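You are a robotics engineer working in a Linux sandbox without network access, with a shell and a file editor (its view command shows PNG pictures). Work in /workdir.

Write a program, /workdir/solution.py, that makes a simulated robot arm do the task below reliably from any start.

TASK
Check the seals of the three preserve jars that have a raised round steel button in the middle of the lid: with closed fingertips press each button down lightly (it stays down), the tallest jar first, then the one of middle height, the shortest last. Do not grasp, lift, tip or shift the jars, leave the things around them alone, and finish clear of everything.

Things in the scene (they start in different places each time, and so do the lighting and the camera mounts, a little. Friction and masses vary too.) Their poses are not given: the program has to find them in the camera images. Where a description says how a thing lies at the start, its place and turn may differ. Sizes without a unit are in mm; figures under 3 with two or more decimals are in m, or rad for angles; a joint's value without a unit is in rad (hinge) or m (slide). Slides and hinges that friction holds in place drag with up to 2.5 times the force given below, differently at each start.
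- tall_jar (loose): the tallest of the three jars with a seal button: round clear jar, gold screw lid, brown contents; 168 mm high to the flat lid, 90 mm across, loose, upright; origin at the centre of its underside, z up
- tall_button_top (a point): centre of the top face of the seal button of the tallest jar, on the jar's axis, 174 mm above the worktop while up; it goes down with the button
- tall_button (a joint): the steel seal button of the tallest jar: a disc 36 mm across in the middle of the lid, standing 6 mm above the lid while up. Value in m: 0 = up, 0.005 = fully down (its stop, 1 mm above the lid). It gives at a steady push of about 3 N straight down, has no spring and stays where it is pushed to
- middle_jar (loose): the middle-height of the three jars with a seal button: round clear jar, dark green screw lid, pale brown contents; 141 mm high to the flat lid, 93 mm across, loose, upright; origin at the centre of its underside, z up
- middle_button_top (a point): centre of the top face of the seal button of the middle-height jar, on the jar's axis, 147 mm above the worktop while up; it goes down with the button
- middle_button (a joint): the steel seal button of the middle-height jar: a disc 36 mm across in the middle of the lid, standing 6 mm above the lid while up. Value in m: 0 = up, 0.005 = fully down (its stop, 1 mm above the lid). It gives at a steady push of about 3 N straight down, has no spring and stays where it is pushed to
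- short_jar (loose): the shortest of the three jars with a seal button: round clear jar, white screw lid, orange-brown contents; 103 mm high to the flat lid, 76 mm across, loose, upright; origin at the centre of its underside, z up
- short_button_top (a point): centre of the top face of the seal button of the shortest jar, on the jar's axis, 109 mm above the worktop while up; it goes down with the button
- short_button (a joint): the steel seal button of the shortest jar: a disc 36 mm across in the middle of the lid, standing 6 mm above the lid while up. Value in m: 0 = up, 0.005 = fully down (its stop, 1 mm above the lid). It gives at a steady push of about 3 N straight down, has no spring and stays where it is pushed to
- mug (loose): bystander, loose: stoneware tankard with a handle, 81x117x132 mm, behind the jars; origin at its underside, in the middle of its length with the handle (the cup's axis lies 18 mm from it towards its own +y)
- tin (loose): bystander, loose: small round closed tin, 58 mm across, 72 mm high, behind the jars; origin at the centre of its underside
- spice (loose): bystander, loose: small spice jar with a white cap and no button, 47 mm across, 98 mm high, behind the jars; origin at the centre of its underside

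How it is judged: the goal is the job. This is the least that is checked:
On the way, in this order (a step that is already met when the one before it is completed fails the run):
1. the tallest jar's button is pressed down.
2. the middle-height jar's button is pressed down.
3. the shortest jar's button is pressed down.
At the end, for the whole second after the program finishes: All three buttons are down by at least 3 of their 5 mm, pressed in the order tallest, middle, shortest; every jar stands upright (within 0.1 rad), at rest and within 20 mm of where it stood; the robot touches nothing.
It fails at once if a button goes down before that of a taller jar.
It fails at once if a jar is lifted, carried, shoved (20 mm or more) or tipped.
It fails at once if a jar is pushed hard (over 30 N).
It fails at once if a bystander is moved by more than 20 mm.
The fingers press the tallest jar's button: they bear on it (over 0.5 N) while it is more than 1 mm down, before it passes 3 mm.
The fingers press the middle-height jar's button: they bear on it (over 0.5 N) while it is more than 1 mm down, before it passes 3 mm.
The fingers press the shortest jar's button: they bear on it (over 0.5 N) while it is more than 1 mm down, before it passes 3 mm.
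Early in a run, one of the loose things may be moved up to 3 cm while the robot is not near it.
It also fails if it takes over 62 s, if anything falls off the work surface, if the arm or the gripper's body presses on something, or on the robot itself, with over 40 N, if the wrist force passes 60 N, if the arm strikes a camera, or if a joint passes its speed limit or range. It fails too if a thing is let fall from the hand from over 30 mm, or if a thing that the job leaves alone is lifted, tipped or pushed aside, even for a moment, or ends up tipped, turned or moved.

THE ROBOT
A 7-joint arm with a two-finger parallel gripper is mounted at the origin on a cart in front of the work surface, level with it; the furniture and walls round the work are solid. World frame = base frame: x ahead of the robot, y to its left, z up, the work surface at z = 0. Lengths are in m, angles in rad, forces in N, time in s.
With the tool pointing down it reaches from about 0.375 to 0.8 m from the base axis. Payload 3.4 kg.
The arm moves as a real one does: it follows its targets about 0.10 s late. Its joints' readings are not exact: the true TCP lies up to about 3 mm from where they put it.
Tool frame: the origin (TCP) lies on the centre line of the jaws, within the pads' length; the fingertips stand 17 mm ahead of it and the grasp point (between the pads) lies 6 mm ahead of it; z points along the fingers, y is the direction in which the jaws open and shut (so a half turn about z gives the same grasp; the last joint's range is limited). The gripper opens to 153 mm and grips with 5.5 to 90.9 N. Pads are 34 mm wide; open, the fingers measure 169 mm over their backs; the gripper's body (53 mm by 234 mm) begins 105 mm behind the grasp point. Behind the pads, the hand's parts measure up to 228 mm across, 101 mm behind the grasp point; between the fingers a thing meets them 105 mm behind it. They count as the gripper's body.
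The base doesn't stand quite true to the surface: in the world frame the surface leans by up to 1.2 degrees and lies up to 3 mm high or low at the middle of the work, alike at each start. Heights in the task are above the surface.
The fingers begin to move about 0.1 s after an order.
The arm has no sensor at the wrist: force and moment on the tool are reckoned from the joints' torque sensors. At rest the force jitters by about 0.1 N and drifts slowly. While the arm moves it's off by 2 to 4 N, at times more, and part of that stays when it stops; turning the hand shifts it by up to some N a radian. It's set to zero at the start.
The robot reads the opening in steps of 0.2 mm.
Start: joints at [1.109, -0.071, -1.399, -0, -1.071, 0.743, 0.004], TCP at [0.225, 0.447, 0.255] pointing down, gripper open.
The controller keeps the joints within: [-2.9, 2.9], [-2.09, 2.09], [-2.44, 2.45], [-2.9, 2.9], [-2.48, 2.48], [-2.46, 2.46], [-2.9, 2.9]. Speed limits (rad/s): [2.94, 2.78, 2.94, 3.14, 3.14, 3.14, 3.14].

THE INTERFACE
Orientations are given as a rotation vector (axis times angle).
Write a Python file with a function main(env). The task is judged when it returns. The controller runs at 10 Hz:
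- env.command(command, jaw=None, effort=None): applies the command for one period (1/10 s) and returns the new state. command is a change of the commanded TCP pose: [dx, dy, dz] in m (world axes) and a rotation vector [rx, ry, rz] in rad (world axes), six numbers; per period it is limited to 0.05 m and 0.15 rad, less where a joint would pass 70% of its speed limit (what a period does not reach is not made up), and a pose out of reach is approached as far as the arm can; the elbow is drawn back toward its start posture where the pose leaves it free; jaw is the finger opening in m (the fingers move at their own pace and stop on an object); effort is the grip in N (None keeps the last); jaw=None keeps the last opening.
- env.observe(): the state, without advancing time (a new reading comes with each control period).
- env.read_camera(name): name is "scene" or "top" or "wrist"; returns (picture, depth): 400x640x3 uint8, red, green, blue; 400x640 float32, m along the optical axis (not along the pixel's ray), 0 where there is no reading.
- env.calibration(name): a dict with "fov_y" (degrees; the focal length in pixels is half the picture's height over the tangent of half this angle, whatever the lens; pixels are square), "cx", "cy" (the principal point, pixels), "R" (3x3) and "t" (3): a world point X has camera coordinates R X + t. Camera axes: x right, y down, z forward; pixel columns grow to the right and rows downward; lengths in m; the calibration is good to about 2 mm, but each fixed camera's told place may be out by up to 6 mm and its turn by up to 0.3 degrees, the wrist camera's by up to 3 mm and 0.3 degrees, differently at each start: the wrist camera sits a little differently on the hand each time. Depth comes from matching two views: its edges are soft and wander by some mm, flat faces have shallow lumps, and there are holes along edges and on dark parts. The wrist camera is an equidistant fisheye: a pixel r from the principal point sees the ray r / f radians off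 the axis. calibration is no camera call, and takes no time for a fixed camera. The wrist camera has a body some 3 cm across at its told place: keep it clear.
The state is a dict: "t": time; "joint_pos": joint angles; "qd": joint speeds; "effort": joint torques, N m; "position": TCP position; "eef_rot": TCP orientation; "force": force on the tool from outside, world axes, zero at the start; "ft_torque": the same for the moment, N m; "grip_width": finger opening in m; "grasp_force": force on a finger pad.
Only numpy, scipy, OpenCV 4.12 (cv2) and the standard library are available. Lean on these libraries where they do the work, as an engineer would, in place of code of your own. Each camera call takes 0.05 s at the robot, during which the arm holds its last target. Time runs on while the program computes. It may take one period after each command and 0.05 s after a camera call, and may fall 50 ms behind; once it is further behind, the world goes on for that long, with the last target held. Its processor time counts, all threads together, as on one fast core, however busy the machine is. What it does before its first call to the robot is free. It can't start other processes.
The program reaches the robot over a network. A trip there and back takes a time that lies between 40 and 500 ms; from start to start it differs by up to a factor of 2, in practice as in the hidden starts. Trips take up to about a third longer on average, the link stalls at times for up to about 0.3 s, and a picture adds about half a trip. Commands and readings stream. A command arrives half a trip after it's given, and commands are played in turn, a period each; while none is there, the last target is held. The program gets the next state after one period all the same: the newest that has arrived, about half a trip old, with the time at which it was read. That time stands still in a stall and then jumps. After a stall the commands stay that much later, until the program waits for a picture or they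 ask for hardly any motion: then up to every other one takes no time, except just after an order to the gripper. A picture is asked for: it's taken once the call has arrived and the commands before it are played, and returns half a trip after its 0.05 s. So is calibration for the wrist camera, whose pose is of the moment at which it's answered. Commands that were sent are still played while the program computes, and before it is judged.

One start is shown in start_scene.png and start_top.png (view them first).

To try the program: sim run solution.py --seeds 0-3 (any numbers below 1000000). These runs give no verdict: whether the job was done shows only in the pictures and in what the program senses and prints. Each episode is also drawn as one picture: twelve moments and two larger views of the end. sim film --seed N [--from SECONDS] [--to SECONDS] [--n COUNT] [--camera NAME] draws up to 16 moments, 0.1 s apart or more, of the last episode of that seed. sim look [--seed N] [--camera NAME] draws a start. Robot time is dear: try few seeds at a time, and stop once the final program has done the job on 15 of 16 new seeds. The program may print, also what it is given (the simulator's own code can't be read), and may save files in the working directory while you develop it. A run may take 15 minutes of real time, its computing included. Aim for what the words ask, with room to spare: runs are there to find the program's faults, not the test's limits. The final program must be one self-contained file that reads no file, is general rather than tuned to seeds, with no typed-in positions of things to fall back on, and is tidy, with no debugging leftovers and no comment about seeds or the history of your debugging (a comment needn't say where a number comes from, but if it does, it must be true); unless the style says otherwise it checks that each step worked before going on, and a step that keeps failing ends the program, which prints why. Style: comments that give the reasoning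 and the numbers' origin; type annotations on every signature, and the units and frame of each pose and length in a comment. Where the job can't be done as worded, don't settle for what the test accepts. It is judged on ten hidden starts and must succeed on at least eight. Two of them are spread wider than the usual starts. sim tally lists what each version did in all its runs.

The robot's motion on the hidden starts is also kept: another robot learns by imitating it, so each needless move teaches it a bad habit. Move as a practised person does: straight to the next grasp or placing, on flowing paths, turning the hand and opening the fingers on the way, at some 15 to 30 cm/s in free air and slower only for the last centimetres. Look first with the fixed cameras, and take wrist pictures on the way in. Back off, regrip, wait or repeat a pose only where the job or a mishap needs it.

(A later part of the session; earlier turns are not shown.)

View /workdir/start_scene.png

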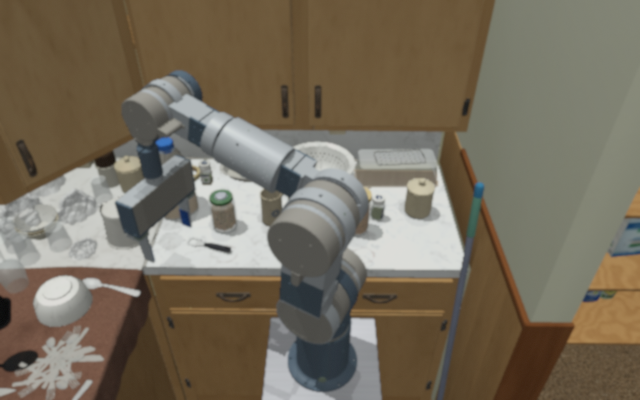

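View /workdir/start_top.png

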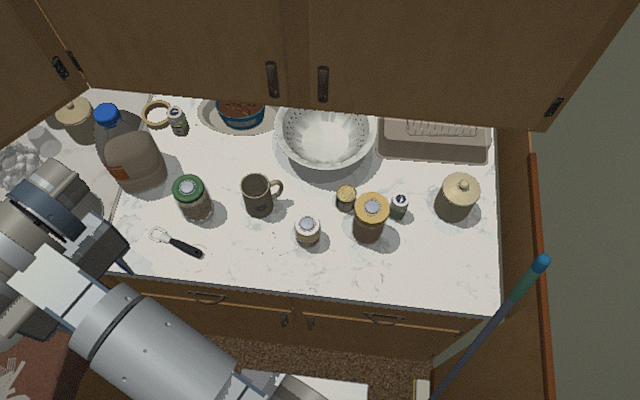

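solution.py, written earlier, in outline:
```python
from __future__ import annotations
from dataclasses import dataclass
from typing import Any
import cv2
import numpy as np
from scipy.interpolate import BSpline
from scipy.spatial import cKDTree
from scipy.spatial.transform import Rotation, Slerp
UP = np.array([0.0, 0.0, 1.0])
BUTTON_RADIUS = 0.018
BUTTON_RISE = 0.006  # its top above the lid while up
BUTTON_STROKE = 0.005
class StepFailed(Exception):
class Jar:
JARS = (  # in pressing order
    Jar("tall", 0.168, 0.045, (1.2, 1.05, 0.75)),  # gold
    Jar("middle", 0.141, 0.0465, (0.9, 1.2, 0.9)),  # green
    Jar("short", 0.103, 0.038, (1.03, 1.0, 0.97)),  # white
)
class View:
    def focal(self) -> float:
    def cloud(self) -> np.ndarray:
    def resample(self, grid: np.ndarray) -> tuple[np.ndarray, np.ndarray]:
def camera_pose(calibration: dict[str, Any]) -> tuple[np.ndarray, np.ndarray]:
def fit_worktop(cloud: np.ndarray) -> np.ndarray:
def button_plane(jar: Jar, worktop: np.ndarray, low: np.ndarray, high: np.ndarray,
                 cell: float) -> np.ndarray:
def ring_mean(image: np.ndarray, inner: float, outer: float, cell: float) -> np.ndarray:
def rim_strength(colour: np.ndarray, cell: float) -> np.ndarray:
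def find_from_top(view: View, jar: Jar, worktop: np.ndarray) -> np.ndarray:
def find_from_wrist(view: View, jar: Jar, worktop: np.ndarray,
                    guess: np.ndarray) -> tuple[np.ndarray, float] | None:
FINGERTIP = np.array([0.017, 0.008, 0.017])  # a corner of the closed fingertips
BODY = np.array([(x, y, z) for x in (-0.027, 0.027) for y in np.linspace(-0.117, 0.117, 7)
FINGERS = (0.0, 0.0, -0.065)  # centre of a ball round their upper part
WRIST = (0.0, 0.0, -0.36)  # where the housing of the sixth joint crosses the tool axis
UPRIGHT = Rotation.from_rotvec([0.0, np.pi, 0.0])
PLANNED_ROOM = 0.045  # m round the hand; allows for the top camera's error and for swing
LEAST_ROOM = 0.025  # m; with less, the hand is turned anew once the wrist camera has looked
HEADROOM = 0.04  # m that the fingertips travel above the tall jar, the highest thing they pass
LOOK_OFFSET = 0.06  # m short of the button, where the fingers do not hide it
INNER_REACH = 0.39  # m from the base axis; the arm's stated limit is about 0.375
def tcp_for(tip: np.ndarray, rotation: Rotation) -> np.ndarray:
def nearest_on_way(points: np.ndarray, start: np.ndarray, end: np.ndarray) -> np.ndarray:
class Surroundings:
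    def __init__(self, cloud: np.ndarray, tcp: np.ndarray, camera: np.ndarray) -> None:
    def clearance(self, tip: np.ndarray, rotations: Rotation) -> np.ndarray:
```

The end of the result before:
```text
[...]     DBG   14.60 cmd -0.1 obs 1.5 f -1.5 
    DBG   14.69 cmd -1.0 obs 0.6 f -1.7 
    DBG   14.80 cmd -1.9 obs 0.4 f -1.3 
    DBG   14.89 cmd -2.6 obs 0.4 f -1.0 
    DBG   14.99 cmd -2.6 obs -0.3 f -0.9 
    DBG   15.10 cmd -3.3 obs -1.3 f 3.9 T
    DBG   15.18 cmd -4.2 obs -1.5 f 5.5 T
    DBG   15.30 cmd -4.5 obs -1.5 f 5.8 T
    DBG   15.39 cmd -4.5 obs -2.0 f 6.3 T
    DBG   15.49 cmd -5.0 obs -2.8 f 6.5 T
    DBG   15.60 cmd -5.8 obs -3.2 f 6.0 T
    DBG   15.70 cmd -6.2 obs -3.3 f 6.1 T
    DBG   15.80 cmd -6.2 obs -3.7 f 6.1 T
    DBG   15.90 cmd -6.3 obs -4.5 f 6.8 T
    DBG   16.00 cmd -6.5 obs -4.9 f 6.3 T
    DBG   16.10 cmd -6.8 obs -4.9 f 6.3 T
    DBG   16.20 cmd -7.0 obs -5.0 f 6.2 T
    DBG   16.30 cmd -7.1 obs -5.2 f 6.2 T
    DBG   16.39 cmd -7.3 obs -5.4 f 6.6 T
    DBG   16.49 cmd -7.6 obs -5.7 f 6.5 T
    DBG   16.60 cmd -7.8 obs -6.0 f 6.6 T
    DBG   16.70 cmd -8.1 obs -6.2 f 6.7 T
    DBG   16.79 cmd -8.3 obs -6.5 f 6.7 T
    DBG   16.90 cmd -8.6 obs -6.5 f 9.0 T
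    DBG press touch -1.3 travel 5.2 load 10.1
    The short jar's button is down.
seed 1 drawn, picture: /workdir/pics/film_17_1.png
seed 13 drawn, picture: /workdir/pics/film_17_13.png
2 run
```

View /workdir/pics/film_17_1.png

View /workdir/pics/film_17_13.png

```bash
cd /workdir; sim film --seed 1 --from 7 --to 13.5 --n 6 --camera wrist; sim tally
```

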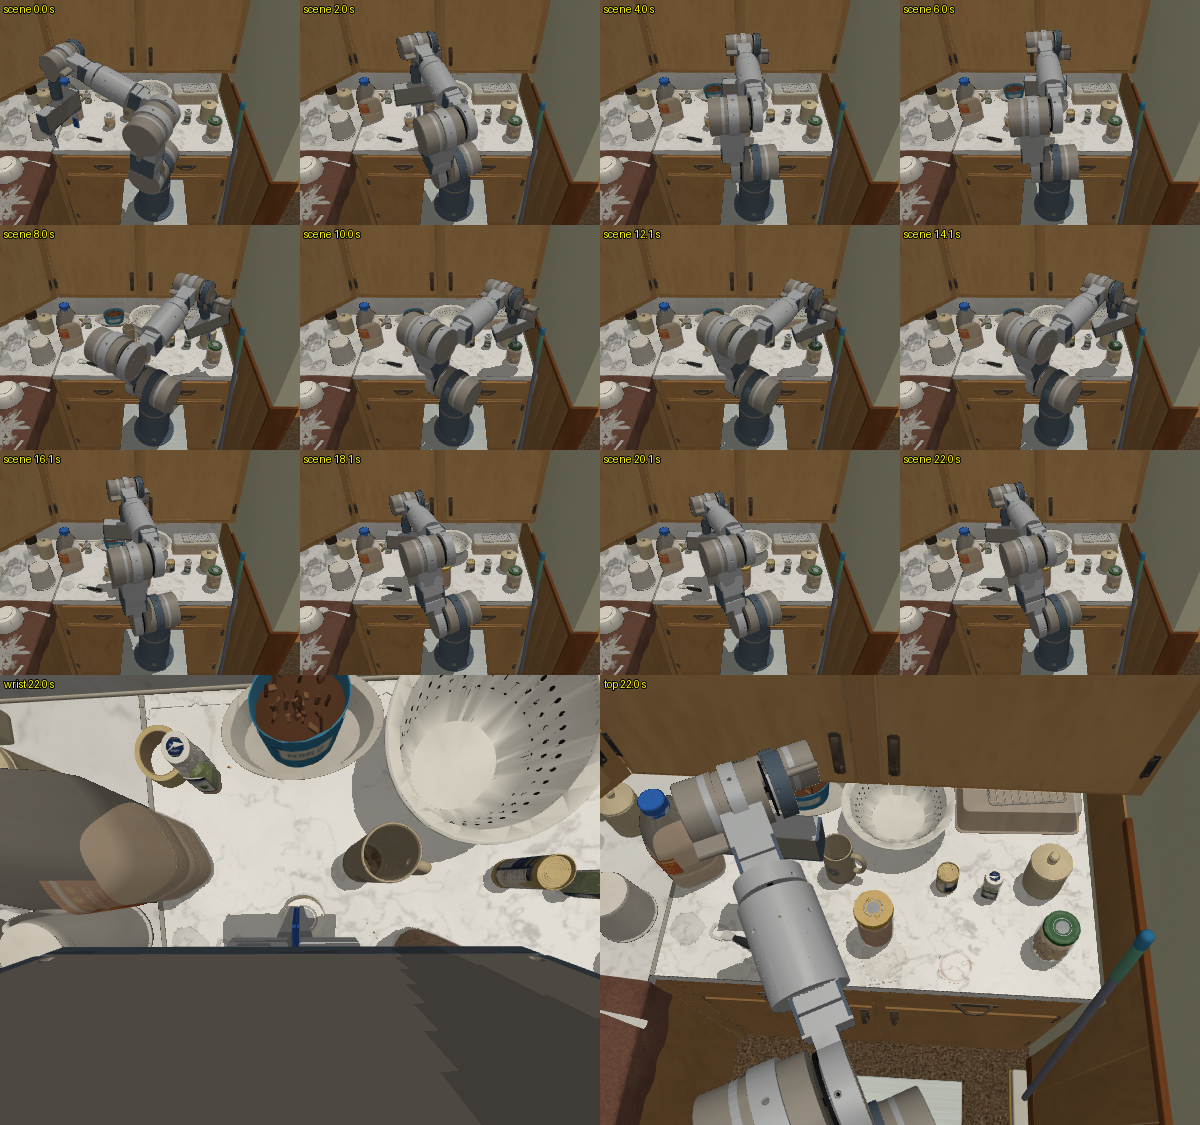

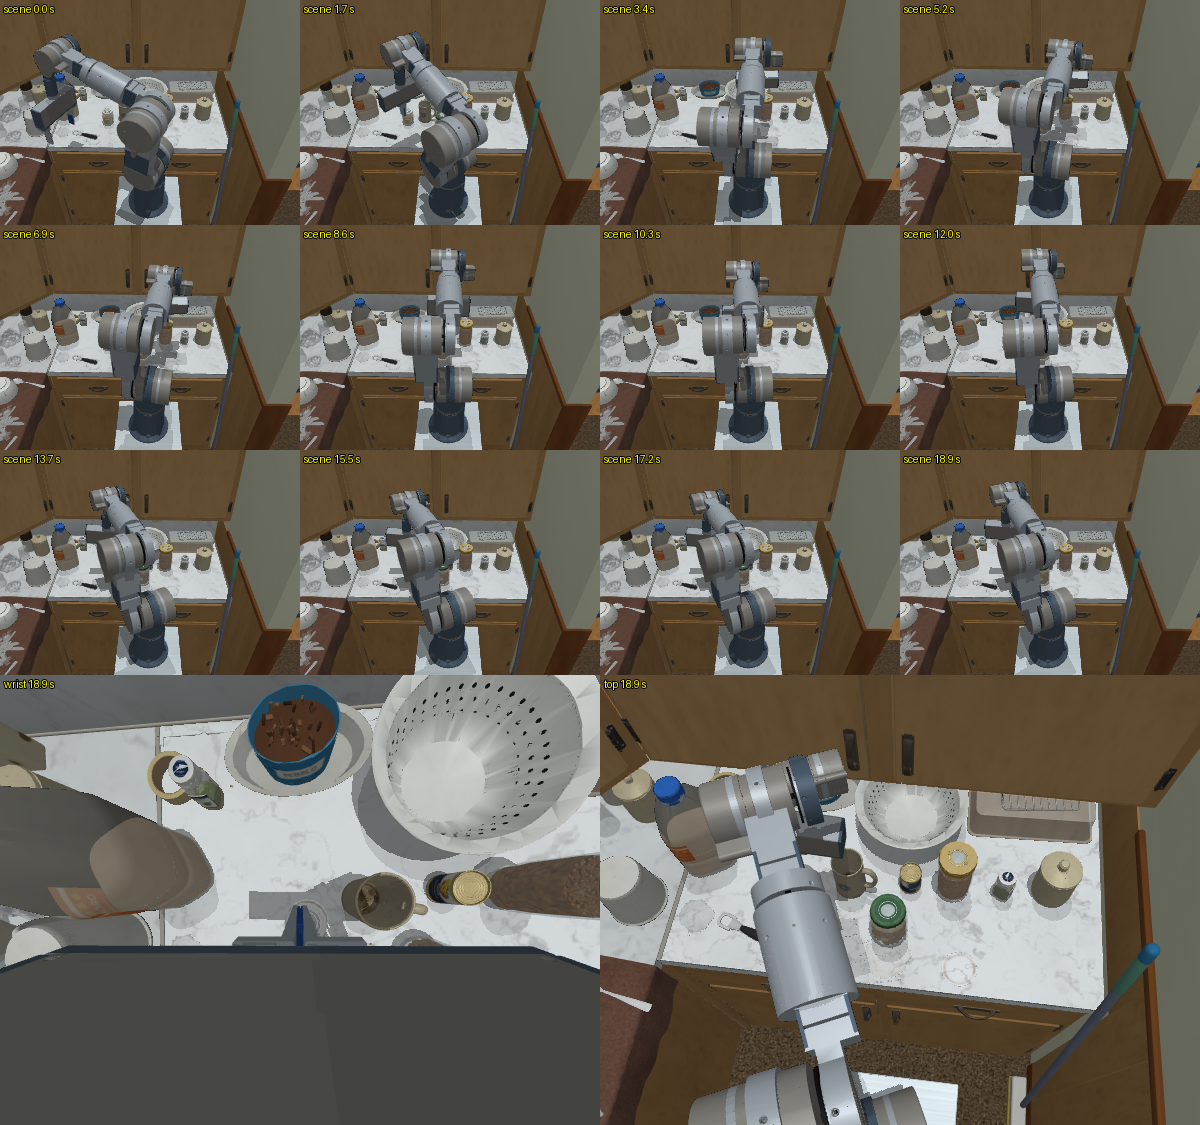

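```text
picture: /workdir/pics/part_0_1.png
version 1, cap.py: 2 runs, on seeds 0-1; peak wrist force 0 N, highest fall 0 mm, largest shift of a thing to be left alone 0 mm
version 2, dev.py: 1 runs, on seeds 0; peak wrist force 28 N, highest fall 0 mm, largest shift of a thing to be left alone 0 mm
version 3, cap.py: 12 runs, on seeds 6-17; peak wrist force 0 N, highest fall 0 mm, largest shift of a thing to be left alone 0 mm
version 4, dev.py: 2 runs, on seeds 1,13; peak wrist force 14 N, highest fall 0 mm, largest shift of a thing to be left alone 1 mm
The program as it stands hasn't run.
```

View /workdir/pics/part_0_1.png

```bash
cd /workdir; cat > t8.py <<'E'
from solution import *
import pickle,glob,sys
np.set_printoptions(precision=1,suppress=True,linewidth=200)
for f in sorted(glob.glob('run_*.pkl')):
    L,P=pickle.load(open(f,'rb'))
    c=[p[2] for p in P if p[:2]==('top','cal')][0]; im,dp=[p[2] for p in P if p[0]=='top' and p[1]!='cal'][0]
    v=View(im,dp,c,False,*camera_pose(c)); C=v.cloud(); C=C[C[:,2]>.19]
    S=Surroundings(C,np.array([.2244,.4464,.255]),np.array([-.0665,-.0015,-.19]))
    print(f); cl=[]
    for cmd,s in L:
        R=Rotation.from_rotvec(s['eef_rot']); tip=s['position']-tcp_for(np.zeros(3),R)
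        cl.append(S.clearance(tip,Rotation.concatenate([R]))[0])
        if len(sys.argv)>1: print('%.2f'%s['t'],tip*1e3,'v %.0f'%(np.linalg.norm(cmd[:3])*1e4),s['force'],'cl %.0f'%(cl[-1]*1e3),np.degrees(s['joint_pos']).round())
    print('min clearance',min(cl),'max lateral',max(np.hypot(*s['force'][:2]) for _,s in L))
E
python3 t8.py v | awk 'NR%2==1 || /min|run/'
```

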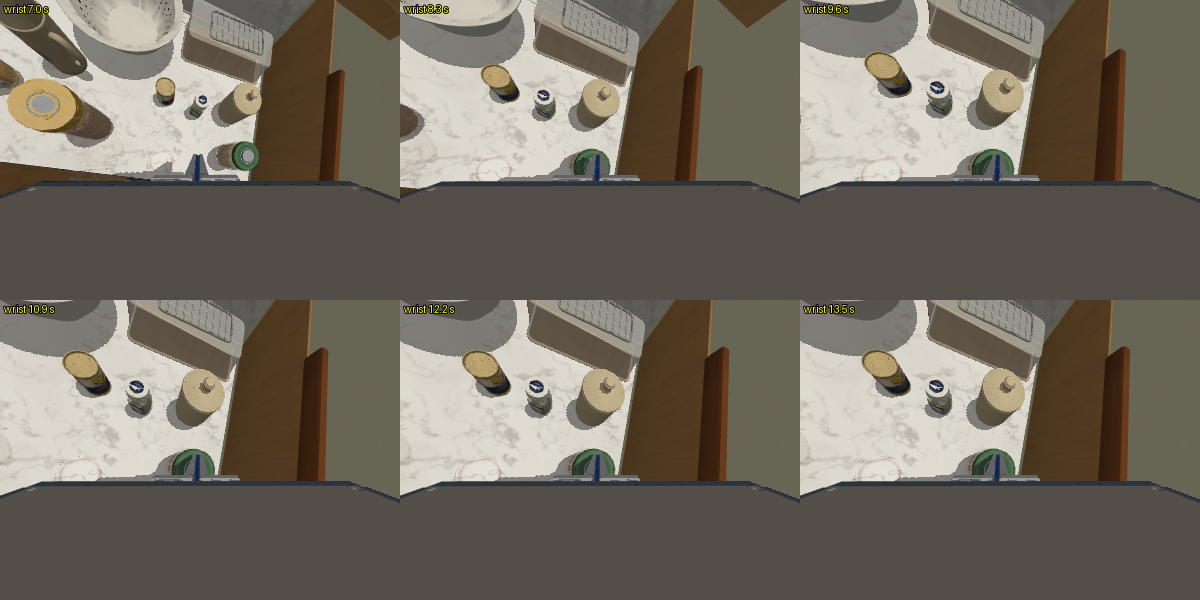

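```text
run_1799214781_1527.pkl
0.68 [225.  446.3 237.8] v 108 [-0.3  1.  -0.1] cl 45 [ 63.  -4. -80.   0. -61.  43.   0.]
0.89 [234.7 432.5 236.9] v 220 [-0.8  3.1  0.3] cl 45 [ 62.  -5. -81.   0. -62.  42.   1.]
1.09 [257.2 400.6 234.2] v 270 [-0.4  1.3  0.2] cl 45 [ 58.  -8. -84.   0. -63.  41.   2.]
1.29 [287.8 356.7 230.4] v 270 [-1.   1.5  1.3] cl 45 [ 51. -11. -87.   0. -64.  40.   3.]
1.47 [314.9 318.  227. ] v 270 [-1.2  0.6 -0.5] cl 45 [ 46. -13. -89.   0. -65.  39.   6.]
1.69 [349.8 268.6 222.6] v 270 [-1.3  1.1  0.4] cl 45 [ 38. -14. -90.   0. -66.  38.   9.]
1.89 [380.3 224.3 219. ] v 270 [-2.2  0.2  0.8] cl 45 [ 31. -14. -90.   0. -66.  38.  12.]
2.08 [409.8 182.2 214.7] v 220 [-3.6  1.3 -1.5] cl 45 [ 24. -13. -90.   0. -65.  38.  13.]
2.29 [438.6 141.3 211.1] v 108 [-3.3  1.9 -0.5] cl 45 [ 18. -11. -89.  -0. -64.  38.  14.]
2.70 [457.4 116.9 209. ] v 48 [-4.4  2.  -0.8] cl 45 [ 15.  -9. -88.  -0. -63.  38.  15.]
2.90 [460.2 113.3 209.2] v 148 [-5.8  2.8 -0.7] cl 45 [ 14.  -8. -87.  -0. -63.  38.  14.]
3.10 [475.  92. 207.] v 146 [-5.   2.2  0.2] cl 45 [ 11.  -7. -86.  -0. -62.  39.  11.]
3.29 [491.2  67.9 194.1] v 48 [-2.8 -0.3  0.9] cl 45 [  8.  -5. -86.  -0. -61.  38.   8.]
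3.50 [493.5  63.8 178.3] v 17 [-2.5  1.3 -0.6] cl 45 [  8.  -4. -87.  -0. -60.  37.   8.]
3.70 [493.5  64.7 176. ] v 9 [-2.5  1.5 -0.8] cl 45 [  8.  -4. -87.  -0. -60.  37.   8.]
3.88 [493.5  64.8 174.5] v 9 [-3.   2.2 -0.8] cl 45 [  8.  -4. -88.  -0. -60.  37.   8.]
4.10 [493.3  64.8 172.5] v 9 [-3.3  2.5 -1.1] cl 45 [  8.  -4. -88.  -0. -60.  36.   8.]
4.30 [493.5  64.8 171.3] v 5 [-3.6  2.3 -0.5] cl 45 [  8.  -4. -88.  -0. -60.  36.   8.]
4.50 [493.5  64.6 169.5] v 9 [-4.1  1.4  0.4] cl 45 [  8.  -4. -88.  -0. -60.  36.   8.]
4.70 [493.5  64.5 168.4] v 4 [-5.8  1.4  3. ] cl 45 [  8.  -4. -88.  -0. -60.  36.   8.]
4.89 [493.6  64.5 166.8] v 9 [-4.8  1.4  4.3] cl 45 [  8.  -4. -88.  -0. -60.  36.   8.]
5.10 [493.5  64.5 165.2] v 1 [-4.8  1.2  4.4] cl 45 [  8.  -4. -89.  -0. -60.  36.   8.]
5.30 [493.6  64.5 164.7] v 3 [-4.8  1.5  5. ] cl 45 [  8.  -4. -89.  -0. -60.  36.   8.]
5.49 [493.6  64.5 164.4] v 3 [-5.8  1.1  9.5] cl 45 [  8.  -4. -89.  -0. -60.  36.   8.]
5.69 [493.6  64.5 164.5] v 115 [-6.3  1.1  6. ] cl 45 [  8.  -4. -89.  -0. -60.  36.   8.]
5.89 [493.2  61.1 177.4] v 230 [-3.9  2.1 -1.9] cl 45 [  8.  -5. -88.  -1. -60.  37.   7.]
6.10 [487.3  34.5 207.4] v 271 [-3.1  3.2 -0.6] cl 45 [  6.  -7. -87.  -3. -61.  37.   3.]
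6.30 [474.4 -18.2 212.4] v 267 [-3.8  2.4 -0.4] cl 45 [  2. -12. -91.  -5. -62.  34.  -3.]
6.50 [459.4 -71.3 211.1] v 267 [-1.9  0.8  0.3] cl 45 [ -2. -18. -96.  -7. -63.  30.  -9.]
6.70 [ 445.5 -124.   211.5] v 267 [-4.4  1.2  0.8] cl 45 [  -7.  -24. -101.   -8.  -64.   26.  -17.]
6.90 [ 431.2 -177.5  211.5] v 265 [-2.4  1.6 -0.8] cl 45 [ -14.  -29. -105.   -8.  -65.   22.  -26.]
7.10 [ 416.4 -229.1  211.2] v 164 [-4.4  1.1  0.6] cl 45 [ -22.  -33. -109.   -6.  -64.   18.  -35.]
7.30 [ 405.5 -267.5  211.1] v 53 [-4.1  1.1 -0.2] cl 45 [ -29.  -34. -110.   -4.  -64.   16.  -43.]
7.69 [ 403.9 -282.7  210.2] v 108 [-4.3  2.2  0.5] cl 45 [ -32.  -34. -111.   -2.  -63.   15.  -47.]
7.88 [ 414.9 -293.   209.1] v 221 [-3.6  2.2  0.2] cl 45 [ -32.  -31. -109.   -2.  -62.   16.  -48.]
8.09 [ 443.5 -324.4  204.8] v 220 [-4.1  2.2  2.1] cl 45 [ -34.  -24. -105.   -1.  -57.   17.  -49.]
8.28 [ 470.4 -354.7  185.9] v 108 [-3.7 -0.6  2.2] cl 45 [ -36.  -17. -102.   -0.  -53.   16.  -51.]
8.49 [ 476.8 -362.5  160.1] v 24 [-3.2  0.7  1.1] cl 40 [ -36.  -14. -102.   -0.  -52.   15.  -51.]
8.69 [ 477.1 -362.8  154.4] v 12 [-4.4  1.3  1.3] cl 39 [ -36.  -14. -103.   -0.  -51.   15.  -51.]
8.89 [ 478.3 -364.1  154. ] v 9 [-4.4  1.9  1.9] cl 39 [ -36.  -14. -103.   -0.  -51.   14.  -51.]
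9.09 [ 477.5 -363.8  150.4] v 0 [-3.2  0.8  0.8] cl 38 [ -36.  -14. -104.   -0.  -51.   14.  -51.]
9.29 [ 477.4 -363.7  148.9] v 9 [-3.5  1.2  1.8] cl 37 [ -36.  -14. -104.   -0.  -51.   14.  -51.]
9.49 [ 477.5 -363.8  147.5] v 5 [-3.   0.6  1.5] cl 37 [ -36.  -14. -104.   -0.  -51.   14.  -51.]
9.69 [ 477.6 -363.9  146.4] v 9 [-4.4  2.3  6.5] cl 36 [ -36.  -14. -104.   -0.  -51.   14.  -51.]
9.88 [ 478.2 -364.3  145.7] v 2 [-6.   2.3  8.8] cl 36 [ -36.  -14. -104.   -0.  -51.   14.  -51.]
10.07 [ 478.2 -364.3  145.1] v 5 [-6.   2.   8.6] cl 36 [ -36.  -14. -104.   -0.  -51.   14.  -51.]
10.29 [ 478.2 -364.3  144.2] v 4 [-5.5  1.6  8.4] cl 36 [ -36.  -14. -104.   -0.  -51.   14.  -51.]
10.49 [ 478.2 -364.3  143.6] v 0 [-5.3  1.8  9. ] cl 36 [ -36.  -14. -104.   -0.  -50.   14.  -51.]
10.69 [ 478.2 -364.3  143.4] v 1 [-5.3  1.9  8.6] cl 35 [ -36.  -14. -104.   -0.  -50.   14.  -51.]
10.88 [ 478.2 -364.3  143.2] v 1 [-4.8  1.8  8.8] cl 35 [ -36.  -14. -104.   -0.  -50.   14.  -51.]
11.08 [ 478.2 -364.3  143. ] v 1 [-4.9  2.1  8.7] cl 35 [ -36.  -14. -104.   -0.  -50.   14.  -51.]
11.29 [ 478.2 -364.3  142.8] v 1 [-4.9  1.5  8.4] cl 35 [ -36.  -14. -104.   -0.  -50.   14.  -51.]
11.49 [ 478.2 -364.3  142.6] v 1 [-4.7  1.5  8.5] cl 35 [ -36.  -14. -104.   -0.  -50.   14.  -51.]
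11.68 [ 478.2 -364.3  142.5] v 1 [-4.7  1.3  8.4] cl 35 [ -36.  -14. -104.   -0.  -50.   14.  -51.]
11.88 [ 478.2 -364.3  142.4] v 1 [-4.7  1.2  8.2] cl 35 [ -36.  -14. -104.   -0.  -50.   14.  -51.]
12.09 [ 478.2 -364.3  142.2] v 1 [-4.7  0.9  8.4] cl 35 [ -36.  -14. -104.   -0.  -50.   14.  -51.]
12.29 [ 478.2 -364.3  142.1] v 0 [-4.8  1.   8.5] cl 35 [ -36.  -14. -104.   -0.  -50.   14.  -51.]
12.49 [ 478.2 -364.3  141.9] v 1 [-4.8  0.9  8.7] cl 35 [ -36.  -14. -104.   -0.  -50.   14.  -51.]
12.69 [ 478.2 -364.3  141.8] v 1 [-5.1  1.3  9. ] cl 35 [ -36.  -14. -105.   -0.  -50.   14.  -51.]
12.89 [ 478.2 -364.3  141.6] v 1 [-5.1  1.2  9. ] cl 35 [ -36.  -14. -105.   -0.  -50.   14.  -51.]
13.09 [ 478.2 -364.3  141.3] v 1 [-4.8  1.4  9. ] cl 35 [ -36.  -14. -105.   -0.  -50.   14.  -51.]
13.29 [ 478.2 -364.3  141.2] v 0 [-5.   1.4  9.3] cl 35 [ -36.  -14. -105.   -0.  -50.   14.  -51.]
13.49 [ 478.3 -364.3  141.1] v 2 [-5.   1.7 10.2] cl 35 [ -36.  -14. -105.   -0.  -50.   14.  -51.]
13.69 [ 478.4 -364.5  141.1] v 54 [-5.   2.1 11. ] cl 35 [ -36.  -14. -105.   -0.  -50.   14.  -51.]
13.89 [ 476.4 -363.   143.3] v 170 [-4.1  1.1 -1.4] cl 35 [ -36.  -14. -104.   -0.  -50.   14.  -51.]
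14.09 [ 477.  -358.2  171. ] v 231 [-3.3  1.1 -1.2] cl 44 [ -36.  -14. -101.   -0.  -52.   17.  -50.]
14.29 [ 482.9 -331.7  207.8] v 273 [-5.2 -0.8  1.5] cl 45 [-32. -15. -98.  -2. -54.  21. -45.]
14.49 [ 487.8 -276.7  212.9] v 272 [-3.7  0.8  0.7] cl 45 [-26. -17. -98.  -4. -56.  22. -38.]
14.68 [ 491.7 -222.4  210.7] v 271 [-2.7  0.5 -0. ] cl 45 [-19. -18. -98.  -5. -57.  24. -31.]
14.89 [ 497.3 -164.9  211.4] v 271 [-4.5  0.5 -0.1] cl 45 [-13. -17. -97.  -6. -58.  26. -23.]
15.09 [ 502.3 -110.4  211.4] v 272 [-3.3 -1.8  1.1] cl 45 [ -7. -16. -95.  -6. -59.  28. -15.]
15.29 [507.3 -55.1 211.3] v 276 [-4.1  0.6 -0.1] cl 45 [ -2. -13. -93.  -5. -59.  31.  -8.]
15.49 [511.9  -0.  211.1] v 285 [-3.3 -0.8 -0.3] cl 45 [  3. -11. -90.  -4. -59.  33.  -2.]
15.69 [517.   55.1 211.1] v 294 [-3.5 -0.2 -0.3] cl 45 [  8.  -7. -87.  -3. -58.  35.   5.]
15.89 [522.  110.1 211. ] v 287 [-4.6 -0.5 -1.9] cl 45 [ 13.  -4. -84.  -2. -57.  37.  11.]
16.08 [526.7 162.4 211.1] v 176 [-2.8 -0.9  0.2] cl 45 [ 18.  -0. -80.  -1. -56.  39.  17.]
16.29 [530.5 205.3 210.8] v 67 [-3.4  1.1 -0.3] cl 45 [ 21.   3. -77.   0. -54.  40.  21.]
16.69 [531.6 222.9 209.3] v 112 [-4.6 -1.3  0.5] cl 45 [ 23.   5. -76.   0. -54.  41.  23.]
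16.88 [540.2 236.1 208.1] v 228 [-4.1 -0.8 -0.5] cl 45 [ 23.   7. -74.   0. -53.  41.  24.]
17.08 [560.7 267.  189.4] v 229 [-3.   0.   1.3] cl 45 [ 25.  12. -71.   0. -50.  42.  25.]
17.29 [569.  283.3 141.1] v 112 [-3.2 -0.2 -0.2] cl 44 [ 26.  16. -72.   0. -48.  39.  26.]
17.48 [568.1 283.2 113.8] v 24 [-3.   0.7 -0.2] cl 45 [ 26.  17. -74.   0. -47.  37.  26.]
17.69 [570.8 284.3 109.5] v 12 [-4.   0.7 -0.4] cl 45 [ 26.  17. -75.   0. -47.  37.  26.]
17.89 [571.  284.4 106.6] v 9 [-3.3  1.9  0.8] cl 44 [ 26.  17. -75.   0. -47.  36.  26.]
18.09 [570.2 284.3 103.4] v 0 [-4.1  1.3  0.5] cl 44 [ 26.  17. -75.   0. -47.  36.  26.]
18.29 [570.2 284.4 102. ] v 9 [-3.5 -0.1  1. ] cl 44 [ 26.  17. -75.   0. -47.  36.  26.]
18.49 [570.3 284.4 100.8] v 4 [-4.4 -0.   1.2] cl 44 [ 26.  17. -75.   0. -47.  36.  26.]
18.68 [570.4 284.5  99.9] v 6 [-4.5 -0.4  4.7] cl 44 [ 26.  17. -75.   0. -47.  36.  26.]
18.89 [570.3 284.4  98.2] v 6 [-3.8 -1.   4.6] cl 44 [ 26.  17. -75.   0. -47.  36.  26.]
19.09 [570.3 284.4  97.3] v 0 [-3.5 -2.   4.6] cl 43 [ 26.  17. -75.   0. -47.  36.  26.]
19.29 [570.3 284.4  95.9] v 3 [-2.4 -1.5  4.5] cl 43 [ 26.  17. -75.   0. -47.  35.  26.]
19.49 [570.3 284.4  95.8] v 3 [-2.8 -1.9  4.7] cl 43 [ 26.  17. -75.   0. -47.  35.  26.]
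19.68 [570.3 284.4  95.4] v 3 [-3.4 -2.   5.5] cl 43 [ 26.  17. -75.   0. -47.  35.  26.]
19.89 [570.3 284.4  95.3] v 3 [-4.3 -2.6  8.6] cl 43 [ 26.  17. -75.   0. -47.  35.  26.]
20.07 [570.4 284.4  95.2] v 49 [-5.2 -3.  11.5] cl 43 [ 26.  17. -75.   0. -47.  35.  26.]
20.29 [570.  284.3  95.9] v 151 [-2.9 -1.  -0.9] cl 43 [ 26.  17. -75.   0. -47.  35.  26.]
20.49 [568.7 283.7 115.8] v 100 [-3.8 -0.7 -2.3] cl 45 [ 26.  17. -74.   0. -48.  37.  26.]
min clearance 0.034981442458054804 max lateral 6.482471428942793
run_1799214781_1528.pkl
0.55 [224.6 446.8 237.8] v 53 [ 0.  0. -0.] cl 45 [ 64.  -4. -80.   0. -61.  43.   0.]
0.75 [229.1 440.4 237.8] v 164 [-0.2  1.7  0.3] cl 45 [ 63.  -5. -81.  -0. -62.  42.  -0.]
0.95 [247.5 414.1 236.7] v 270 [-1.6  2.2 -0.9] cl 45 [ 60.  -7. -83.  -1. -62.  41.  -1.]
1.15 [276.5 372.6 234.9] v 279 [0.8 3.3 0.4] cl 45 [ 55. -11. -87.  -2. -64.  39.  -2.]
1.35 [307.9 327.9 232.8] v 282 [ 1.   2.7 -0.2] cl 45 [ 49. -15. -90.  -3. -65.  36.  -2.]
1.53 [335.1 289.2 231.1] v 281 [ 0.5  3.2 -0.9] cl 45 [ 44. -19. -93.  -4. -65.  34.  -2.]
1.75 [368.6 240.9 228.8] v 279 [ 1.2  0.8 -0.4] cl 45 [ 38. -23. -97.  -5. -66.  31.  -1.]
1.94 [397.9 198.1 226.7] v 278 [ 0.9  3.5 -0.2] cl 45 [  32.  -26. -100.   -6.  -66.   28.   -0.]
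2.15 [430.  151.8 224.4] v 276 [ 1.   2.5 -0.3] cl 45 [  25.  -28. -102.   -6.  -65.   25.    1.]
2.34 [459.6 109.  222.4] v 274 [1.  1.9 0.7] cl 45 [  19.  -28. -104.   -6.  -64.   23.    1.]
2.55 [492.   62.4 221. ] v 272 [2.3 4.7 0.8] cl 45 [  12.  -28. -104.   -6.  -62.   21.    1.]
2.74 [520.9  19.9 217.9] v 221 [1.2 3.6 0.1] cl 45 [   6.  -26. -104.   -5.  -60.   20.    0.]
2.95 [548.6 -20.8 215.9] v 108 [2.7 3.2 0.6] cl 45 [   1.  -23. -102.   -4.  -58.   19.   -1.]
3.33 [566.8 -42.  215.5] v 53 [ 1.4  3.  -0.3] cl 45 [  -2.  -20. -101.   -3.  -56.   18.   -2.]
3.51 [572.8 -44.9 216.3] v 166 [0.  3.3 0.9] cl 45 [  -3.  -19. -100.   -3.  -55.   19.   -3.]
3.72 [595.4 -65.9 214.8] v 223 [ 0.7  4.3 -0.1] cl 45 [ -5. -15. -97.  -2. -53.  19.  -5.]
3.92 [627.5 -95.7 204.2] v 108 [2.3 2.1 1.7] cl 45 [ -9.  -9. -93.  -0. -50.  20.  -9.]
4.12 [ 637.3 -106.5  184.6] v 24 [ 0.6  1.6 -0.3] cl 45 [-10.  -6. -93.   0. -49.  19. -10.]
4.33 [ 636.5 -105.6  177. ] v 12 [2.2 2.3 1.6] cl 45 [-10.  -6. -94.   0. -48.  19. -10.]
4.51 [ 638.4 -105.8  177.4] v 9 [1.9 2.7 1.5] cl 45 [-10.  -6. -94.   0. -48.  18. -10.]
4.72 [ 637.9 -105.8  174.2] v 0 [1.1 3.  0.2] cl 45 [-10.  -6. -94.   0. -48.  18. -10.]
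4.92 [ 637.8 -105.7  172.4] v 9 [1.9 3.3 0.4] cl 45 [-10.  -6. -95.   0. -48.  18. -10.]
5.12 [ 637.9 -105.7  171.1] v 3 [2.1 2.7 0.7] cl 45 [-10.  -6. -95.   0. -48.  18. -10.]
5.33 [ 637.7 -105.8  169.4] v 9 [0.7 3.6 1.9] cl 45 [-10.  -6. -95.   0. -48.  18. -10.]
5.53 [ 638.1 -106.   168.5] v 3 [-1.1  4.1  5.6] cl 45 [-10.  -6. -95.   0. -48.  18. -10.]
5.72 [ 637.9 -106.   166.8] v 9 [0.1 4.3 5.8] cl 45 [-10.  -6. -95.   0. -48.  18. -10.]
5.92 [ 637.9 -106.   165.4] v 0 [-0.6  4.8  5.7] cl 45 [-10.  -6. -95.   0. -48.  18. -10.]
6.12 [ 637.8 -106.   164.6] v 3 [-0.5  5.3  5.9] cl 45 [-10.  -6. -95.   0. -48.  18. -10.]
6.31 [ 637.8 -106.   164.3] v 3 [-0.4  5.6  6.3] cl 45 [-10.  -6. -95.   0. -48.  18. -10.]
6.53 [ 638.  -106.   163.9] v 3 [-0.7  5.4  8.3] cl 45 [-10.  -6. -95.   0. -48.  18. -10.]
6.72 [ 638.3 -106.1  163.9] v 3 [-1.5  5.2  9.6] cl 45 [-10.  -6. -95.   0. -48.  18. -10.]
6.78 [ 638.4 -106.1  163.9] v 107 [-2.1  5.1 10.1] cl 45 [-10.  -6. -95.   0. -48.  18. -10.]
7.12 [ 633.9 -105.5  170.7] v 188 [ 3.6  2.5 -1.9] cl 45 [-10.  -5. -93.   0. -48.  20. -10.]
7.33 [ 626.1 -100.2  201.4] v 262 [ 2.9  2.  -0.3] cl 45 [ -9.  -3. -86.   0. -50.  26.  -9.]
7.52 [596.2 -79.6 217.7] v 269 [3.4 1.4 1.1] cl 45 [ -7.  -2. -83.  -0. -53.  32.  -7.]
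7.72 [545.6 -48.9 214.4] v 211 [ 4.1  3.  -0.1] cl 45 [ -5.  -3. -83.  -1. -57.  36.  -5.]
7.91 [510.5 -27.1 215.7] v 78 [2.8 2.1 1.1] cl 45 [ -3.  -4. -83.  -0. -59.  39.  -3.]
8.35 [487.2 -12.  215.7] v 96 [3.8 1.8 0.7] cl 45 [ -1.  -6. -85.  -0. -62.  40.  -1.]
8.55 [489.7   4.1 213.6] v 190 [3.6 1.1 1.3] cl 45 [  1.  -6. -85.  -0. -62.  40.   1.]
8.76 [493.7  33.5 193.8] v 145 [1.7 1.5 2.5] cl 45 [  4.  -5. -86.   0. -61.  38.   4.]
8.95 [494.1  42.1 161.4] v 47 [ 4.4  2.2 -0.2] cl 45 [  5.  -4. -89.   0. -60.  36.   5.]
9.14 [494.5  42.  151.2] v 17 [2.8 2.6 1.3] cl 45 [  5.  -4. -90.   0. -59.  35.   5.]
9.35 [494.8  41.9 149.1] v 9 [2.3 2.  0.1] cl 45 [  5.  -4. -90.   0. -59.  34.   5.]
9.55 [494.7  41.7 146.1] v 9 [3.1 1.8 0.3] cl 45 [  5.  -4. -91.  -0. -59.  34.   5.]
9.76 [494.7  41.7 144.2] v 9 [3.7 1.9 1.2] cl 45 [  5.  -4. -91.  -0. -59.  34.   5.]
9.96 [494.7  41.7 142.7] v 8 [3.6 2.2 5.4] cl 45 [  5.  -4. -91.  -0. -59.  34.   5.]
10.15 [494.7  41.7 141.3] v 7 [3.  2.  5.3] cl 45 [  5.  -4. -91.  -0. -59.  34.   5.]
10.36 [494.7  41.7 139.6] v 6 [2.8 2.  4.9] cl 45 [  5.  -4. -91.  -0. -59.  34.   5.]
10.56 [494.7  41.7 138.4] v 3 [3.2 0.8 5. ] cl 45 [  5.  -4. -91.  -0. -59.  34.   5.]
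10.75 [494.7  41.8 138.1] v 3 [3.2 0.5 4.7] cl 45 [  5.  -4. -91.  -0. -59.  33.   5.]
10.88 [494.7  41.8 137.8] v 3 [3.5 0.5 5.4] cl 45 [  5.  -4. -91.  -0. -59.  33.   5.]
11.15 [494.7  41.8 137.6] v 3 [ 2.5 -0.1 10.7] cl 45 [  5.  -4. -91.  -0. -59.  33.   5.]
11.36 [494.7  41.7 137.6] v 107 [ 1.4 -0.2 14.9] cl 45 [  5.  -4. -91.  -0. -59.  33.   5.]
11.55 [494.7  42.6 143.6] v 220 [ 2.2  2.1 -2.2] cl 45 [  5.  -4. -91.   0. -59.  34.   5.]
11.76 [495.8  46.3 179.2] v 188 [ 2.8  0.6 -1.7] cl 45 [  5.  -5. -88.   1. -60.  36.   5.]
11.95 [502.6  65.4 214.2] v 263 [3.2 0.8 1.5] cl 45 [  7.  -6. -85.   1. -60.  37.   7.]
12.16 [509.3 108.5 217.4] v 213 [1.5 0.8 1.8] cl 45 [ 11.  -5. -84.   1. -59.  36.  11.]
12.34 [517.1 154.5 215.7] v 104 [ 2.4  3.4 -0.1] cl 45 [ 16.  -4. -84.   1. -57.  36.  16.]
12.78 [527.7 196.3 215.6] v 50 [2.4 1.2 0.2] cl 45 [ 20.  -3. -83.   1. -56.  35.  20.]
13.00 [533.5 201.5 215.7] v 156 [1.6 1.3 1.7] cl 45 [ 20.  -2. -82.   1. -55.  35.  21.]
13.20 [551.2 224.5 210.5] v 254 [0.7 0.5 2.3] cl 45 [ 22.   2. -79.   0. -53.  36.  22.]
13.40 [572.8 252.8 181.6] v 209 [2.9 2.8 2.5] cl 45 [ 24.   7. -77.   0. -50.  35.  24.]
13.51 [577.8 260.9 156.1] v 103 [3.5 2.  1.5] cl 45 [ 24.   9. -78.   0. -49.  34.  24.]
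13.79 [576.4 262.1 122.6] v 24 [1.9 3.3 0.1] cl 45 [ 25.  11. -80.  -0. -48.  32.  25.]
13.99 [582.2 264.5 118.7] v 12 [2.  2.7 1.2] cl 45 [ 25.  11. -80.  -0. -47.  31.  25.]
14.20 [578.5 263.2 106.2] v 9 [3.3 1.8 0.5] cl 45 [ 25.  11. -81.  -0. -47.  30.  25.]
14.40 [579.9 263.9 105.4] v 0 [3.2 2.  0.5] cl 45 [ 25.  11. -81.  -0. -47.  30.  25.]
14.60 [579.5 263.8 103.1] v 0 [ 4.1  2.2 -1.5] cl 45 [ 25.  11. -81.  -0. -47.  30.  25.]
14.80 [579.3 263.8 102. ] v 9 [ 4.2  1.4 -1.3] cl 45 [ 25.  11. -82.  -0. -47.  30.  25.]
14.99 [579.6 263.9 101.3] v 1 [ 3.1  1.5 -0.9] cl 45 [ 25.  12. -82.  -0. -47.  30.  25.]
15.18 [579.5 263.8 100.1] v 9 [2.1 1.8 5.5] cl 45 [ 25.  12. -82.  -0. -47.  30.  25.]
15.39 [579.6 263.9  99.6] v 0 [1.6 1.4 6.3] cl 45 [ 25.  12. -82.  -0. -47.  30.  25.]
15.60 [579.5 263.9  98.4] v 8 [1.5 1.4 6. ] cl 45 [ 25.  12. -82.  -0. -47.  29.  25.]
15.80 [579.6 263.9  97.8] v 0 [1.7 1.4 6.1] cl 45 [ 25.  12. -82.  -0. -47.  29.  25.]
16.00 [579.5 263.9  96.7] v 3 [1.3 1.7 6.3] cl 45 [ 25.  12. -82.  -0. -47.  29.  25.]
16.20 [579.6 263.9  96.6] v 3 [1.3 1.5 6.2] cl 45 [ 25.  12. -82.  -0. -47.  29.  25.]
16.39 [579.6 263.9  96.2] v 2 [1.2 1.4 6.6] cl 45 [ 25.  12. -82.  -0. -47.  29.  25.]
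16.60 [579.5 263.9  95.6] v 3 [1.6 1.5 6.6] cl 45 [ 25.  12. -82.  -0. -47.  29.  25.]
16.79 [579.5 263.9  95.1] v 3 [2.  1.7 6.7] cl 45 [ 25.  12. -82.  -0. -47.  29.  25.]
16.99 [579.7 263.9  95. ] v 49 [ 1.3  1.2 10. ] cl 45 [ 25.  12. -82.  -0. -47.  29.  25.]
17.19 [578.1 263.3  98.4] v 151 [ 2.6  3.7 -0.8] cl 45 [ 25.  12. -82.  -0. -47.  30.  25.]
17.39 [579.4 263.8 126.7] v 100 [2.7 2.5 0.2] cl 45 [ 25.  11. -80.  -0. -48.  32.  25.]
min clearance 0.045000000000000005 max lateral 5.648276773602606
```

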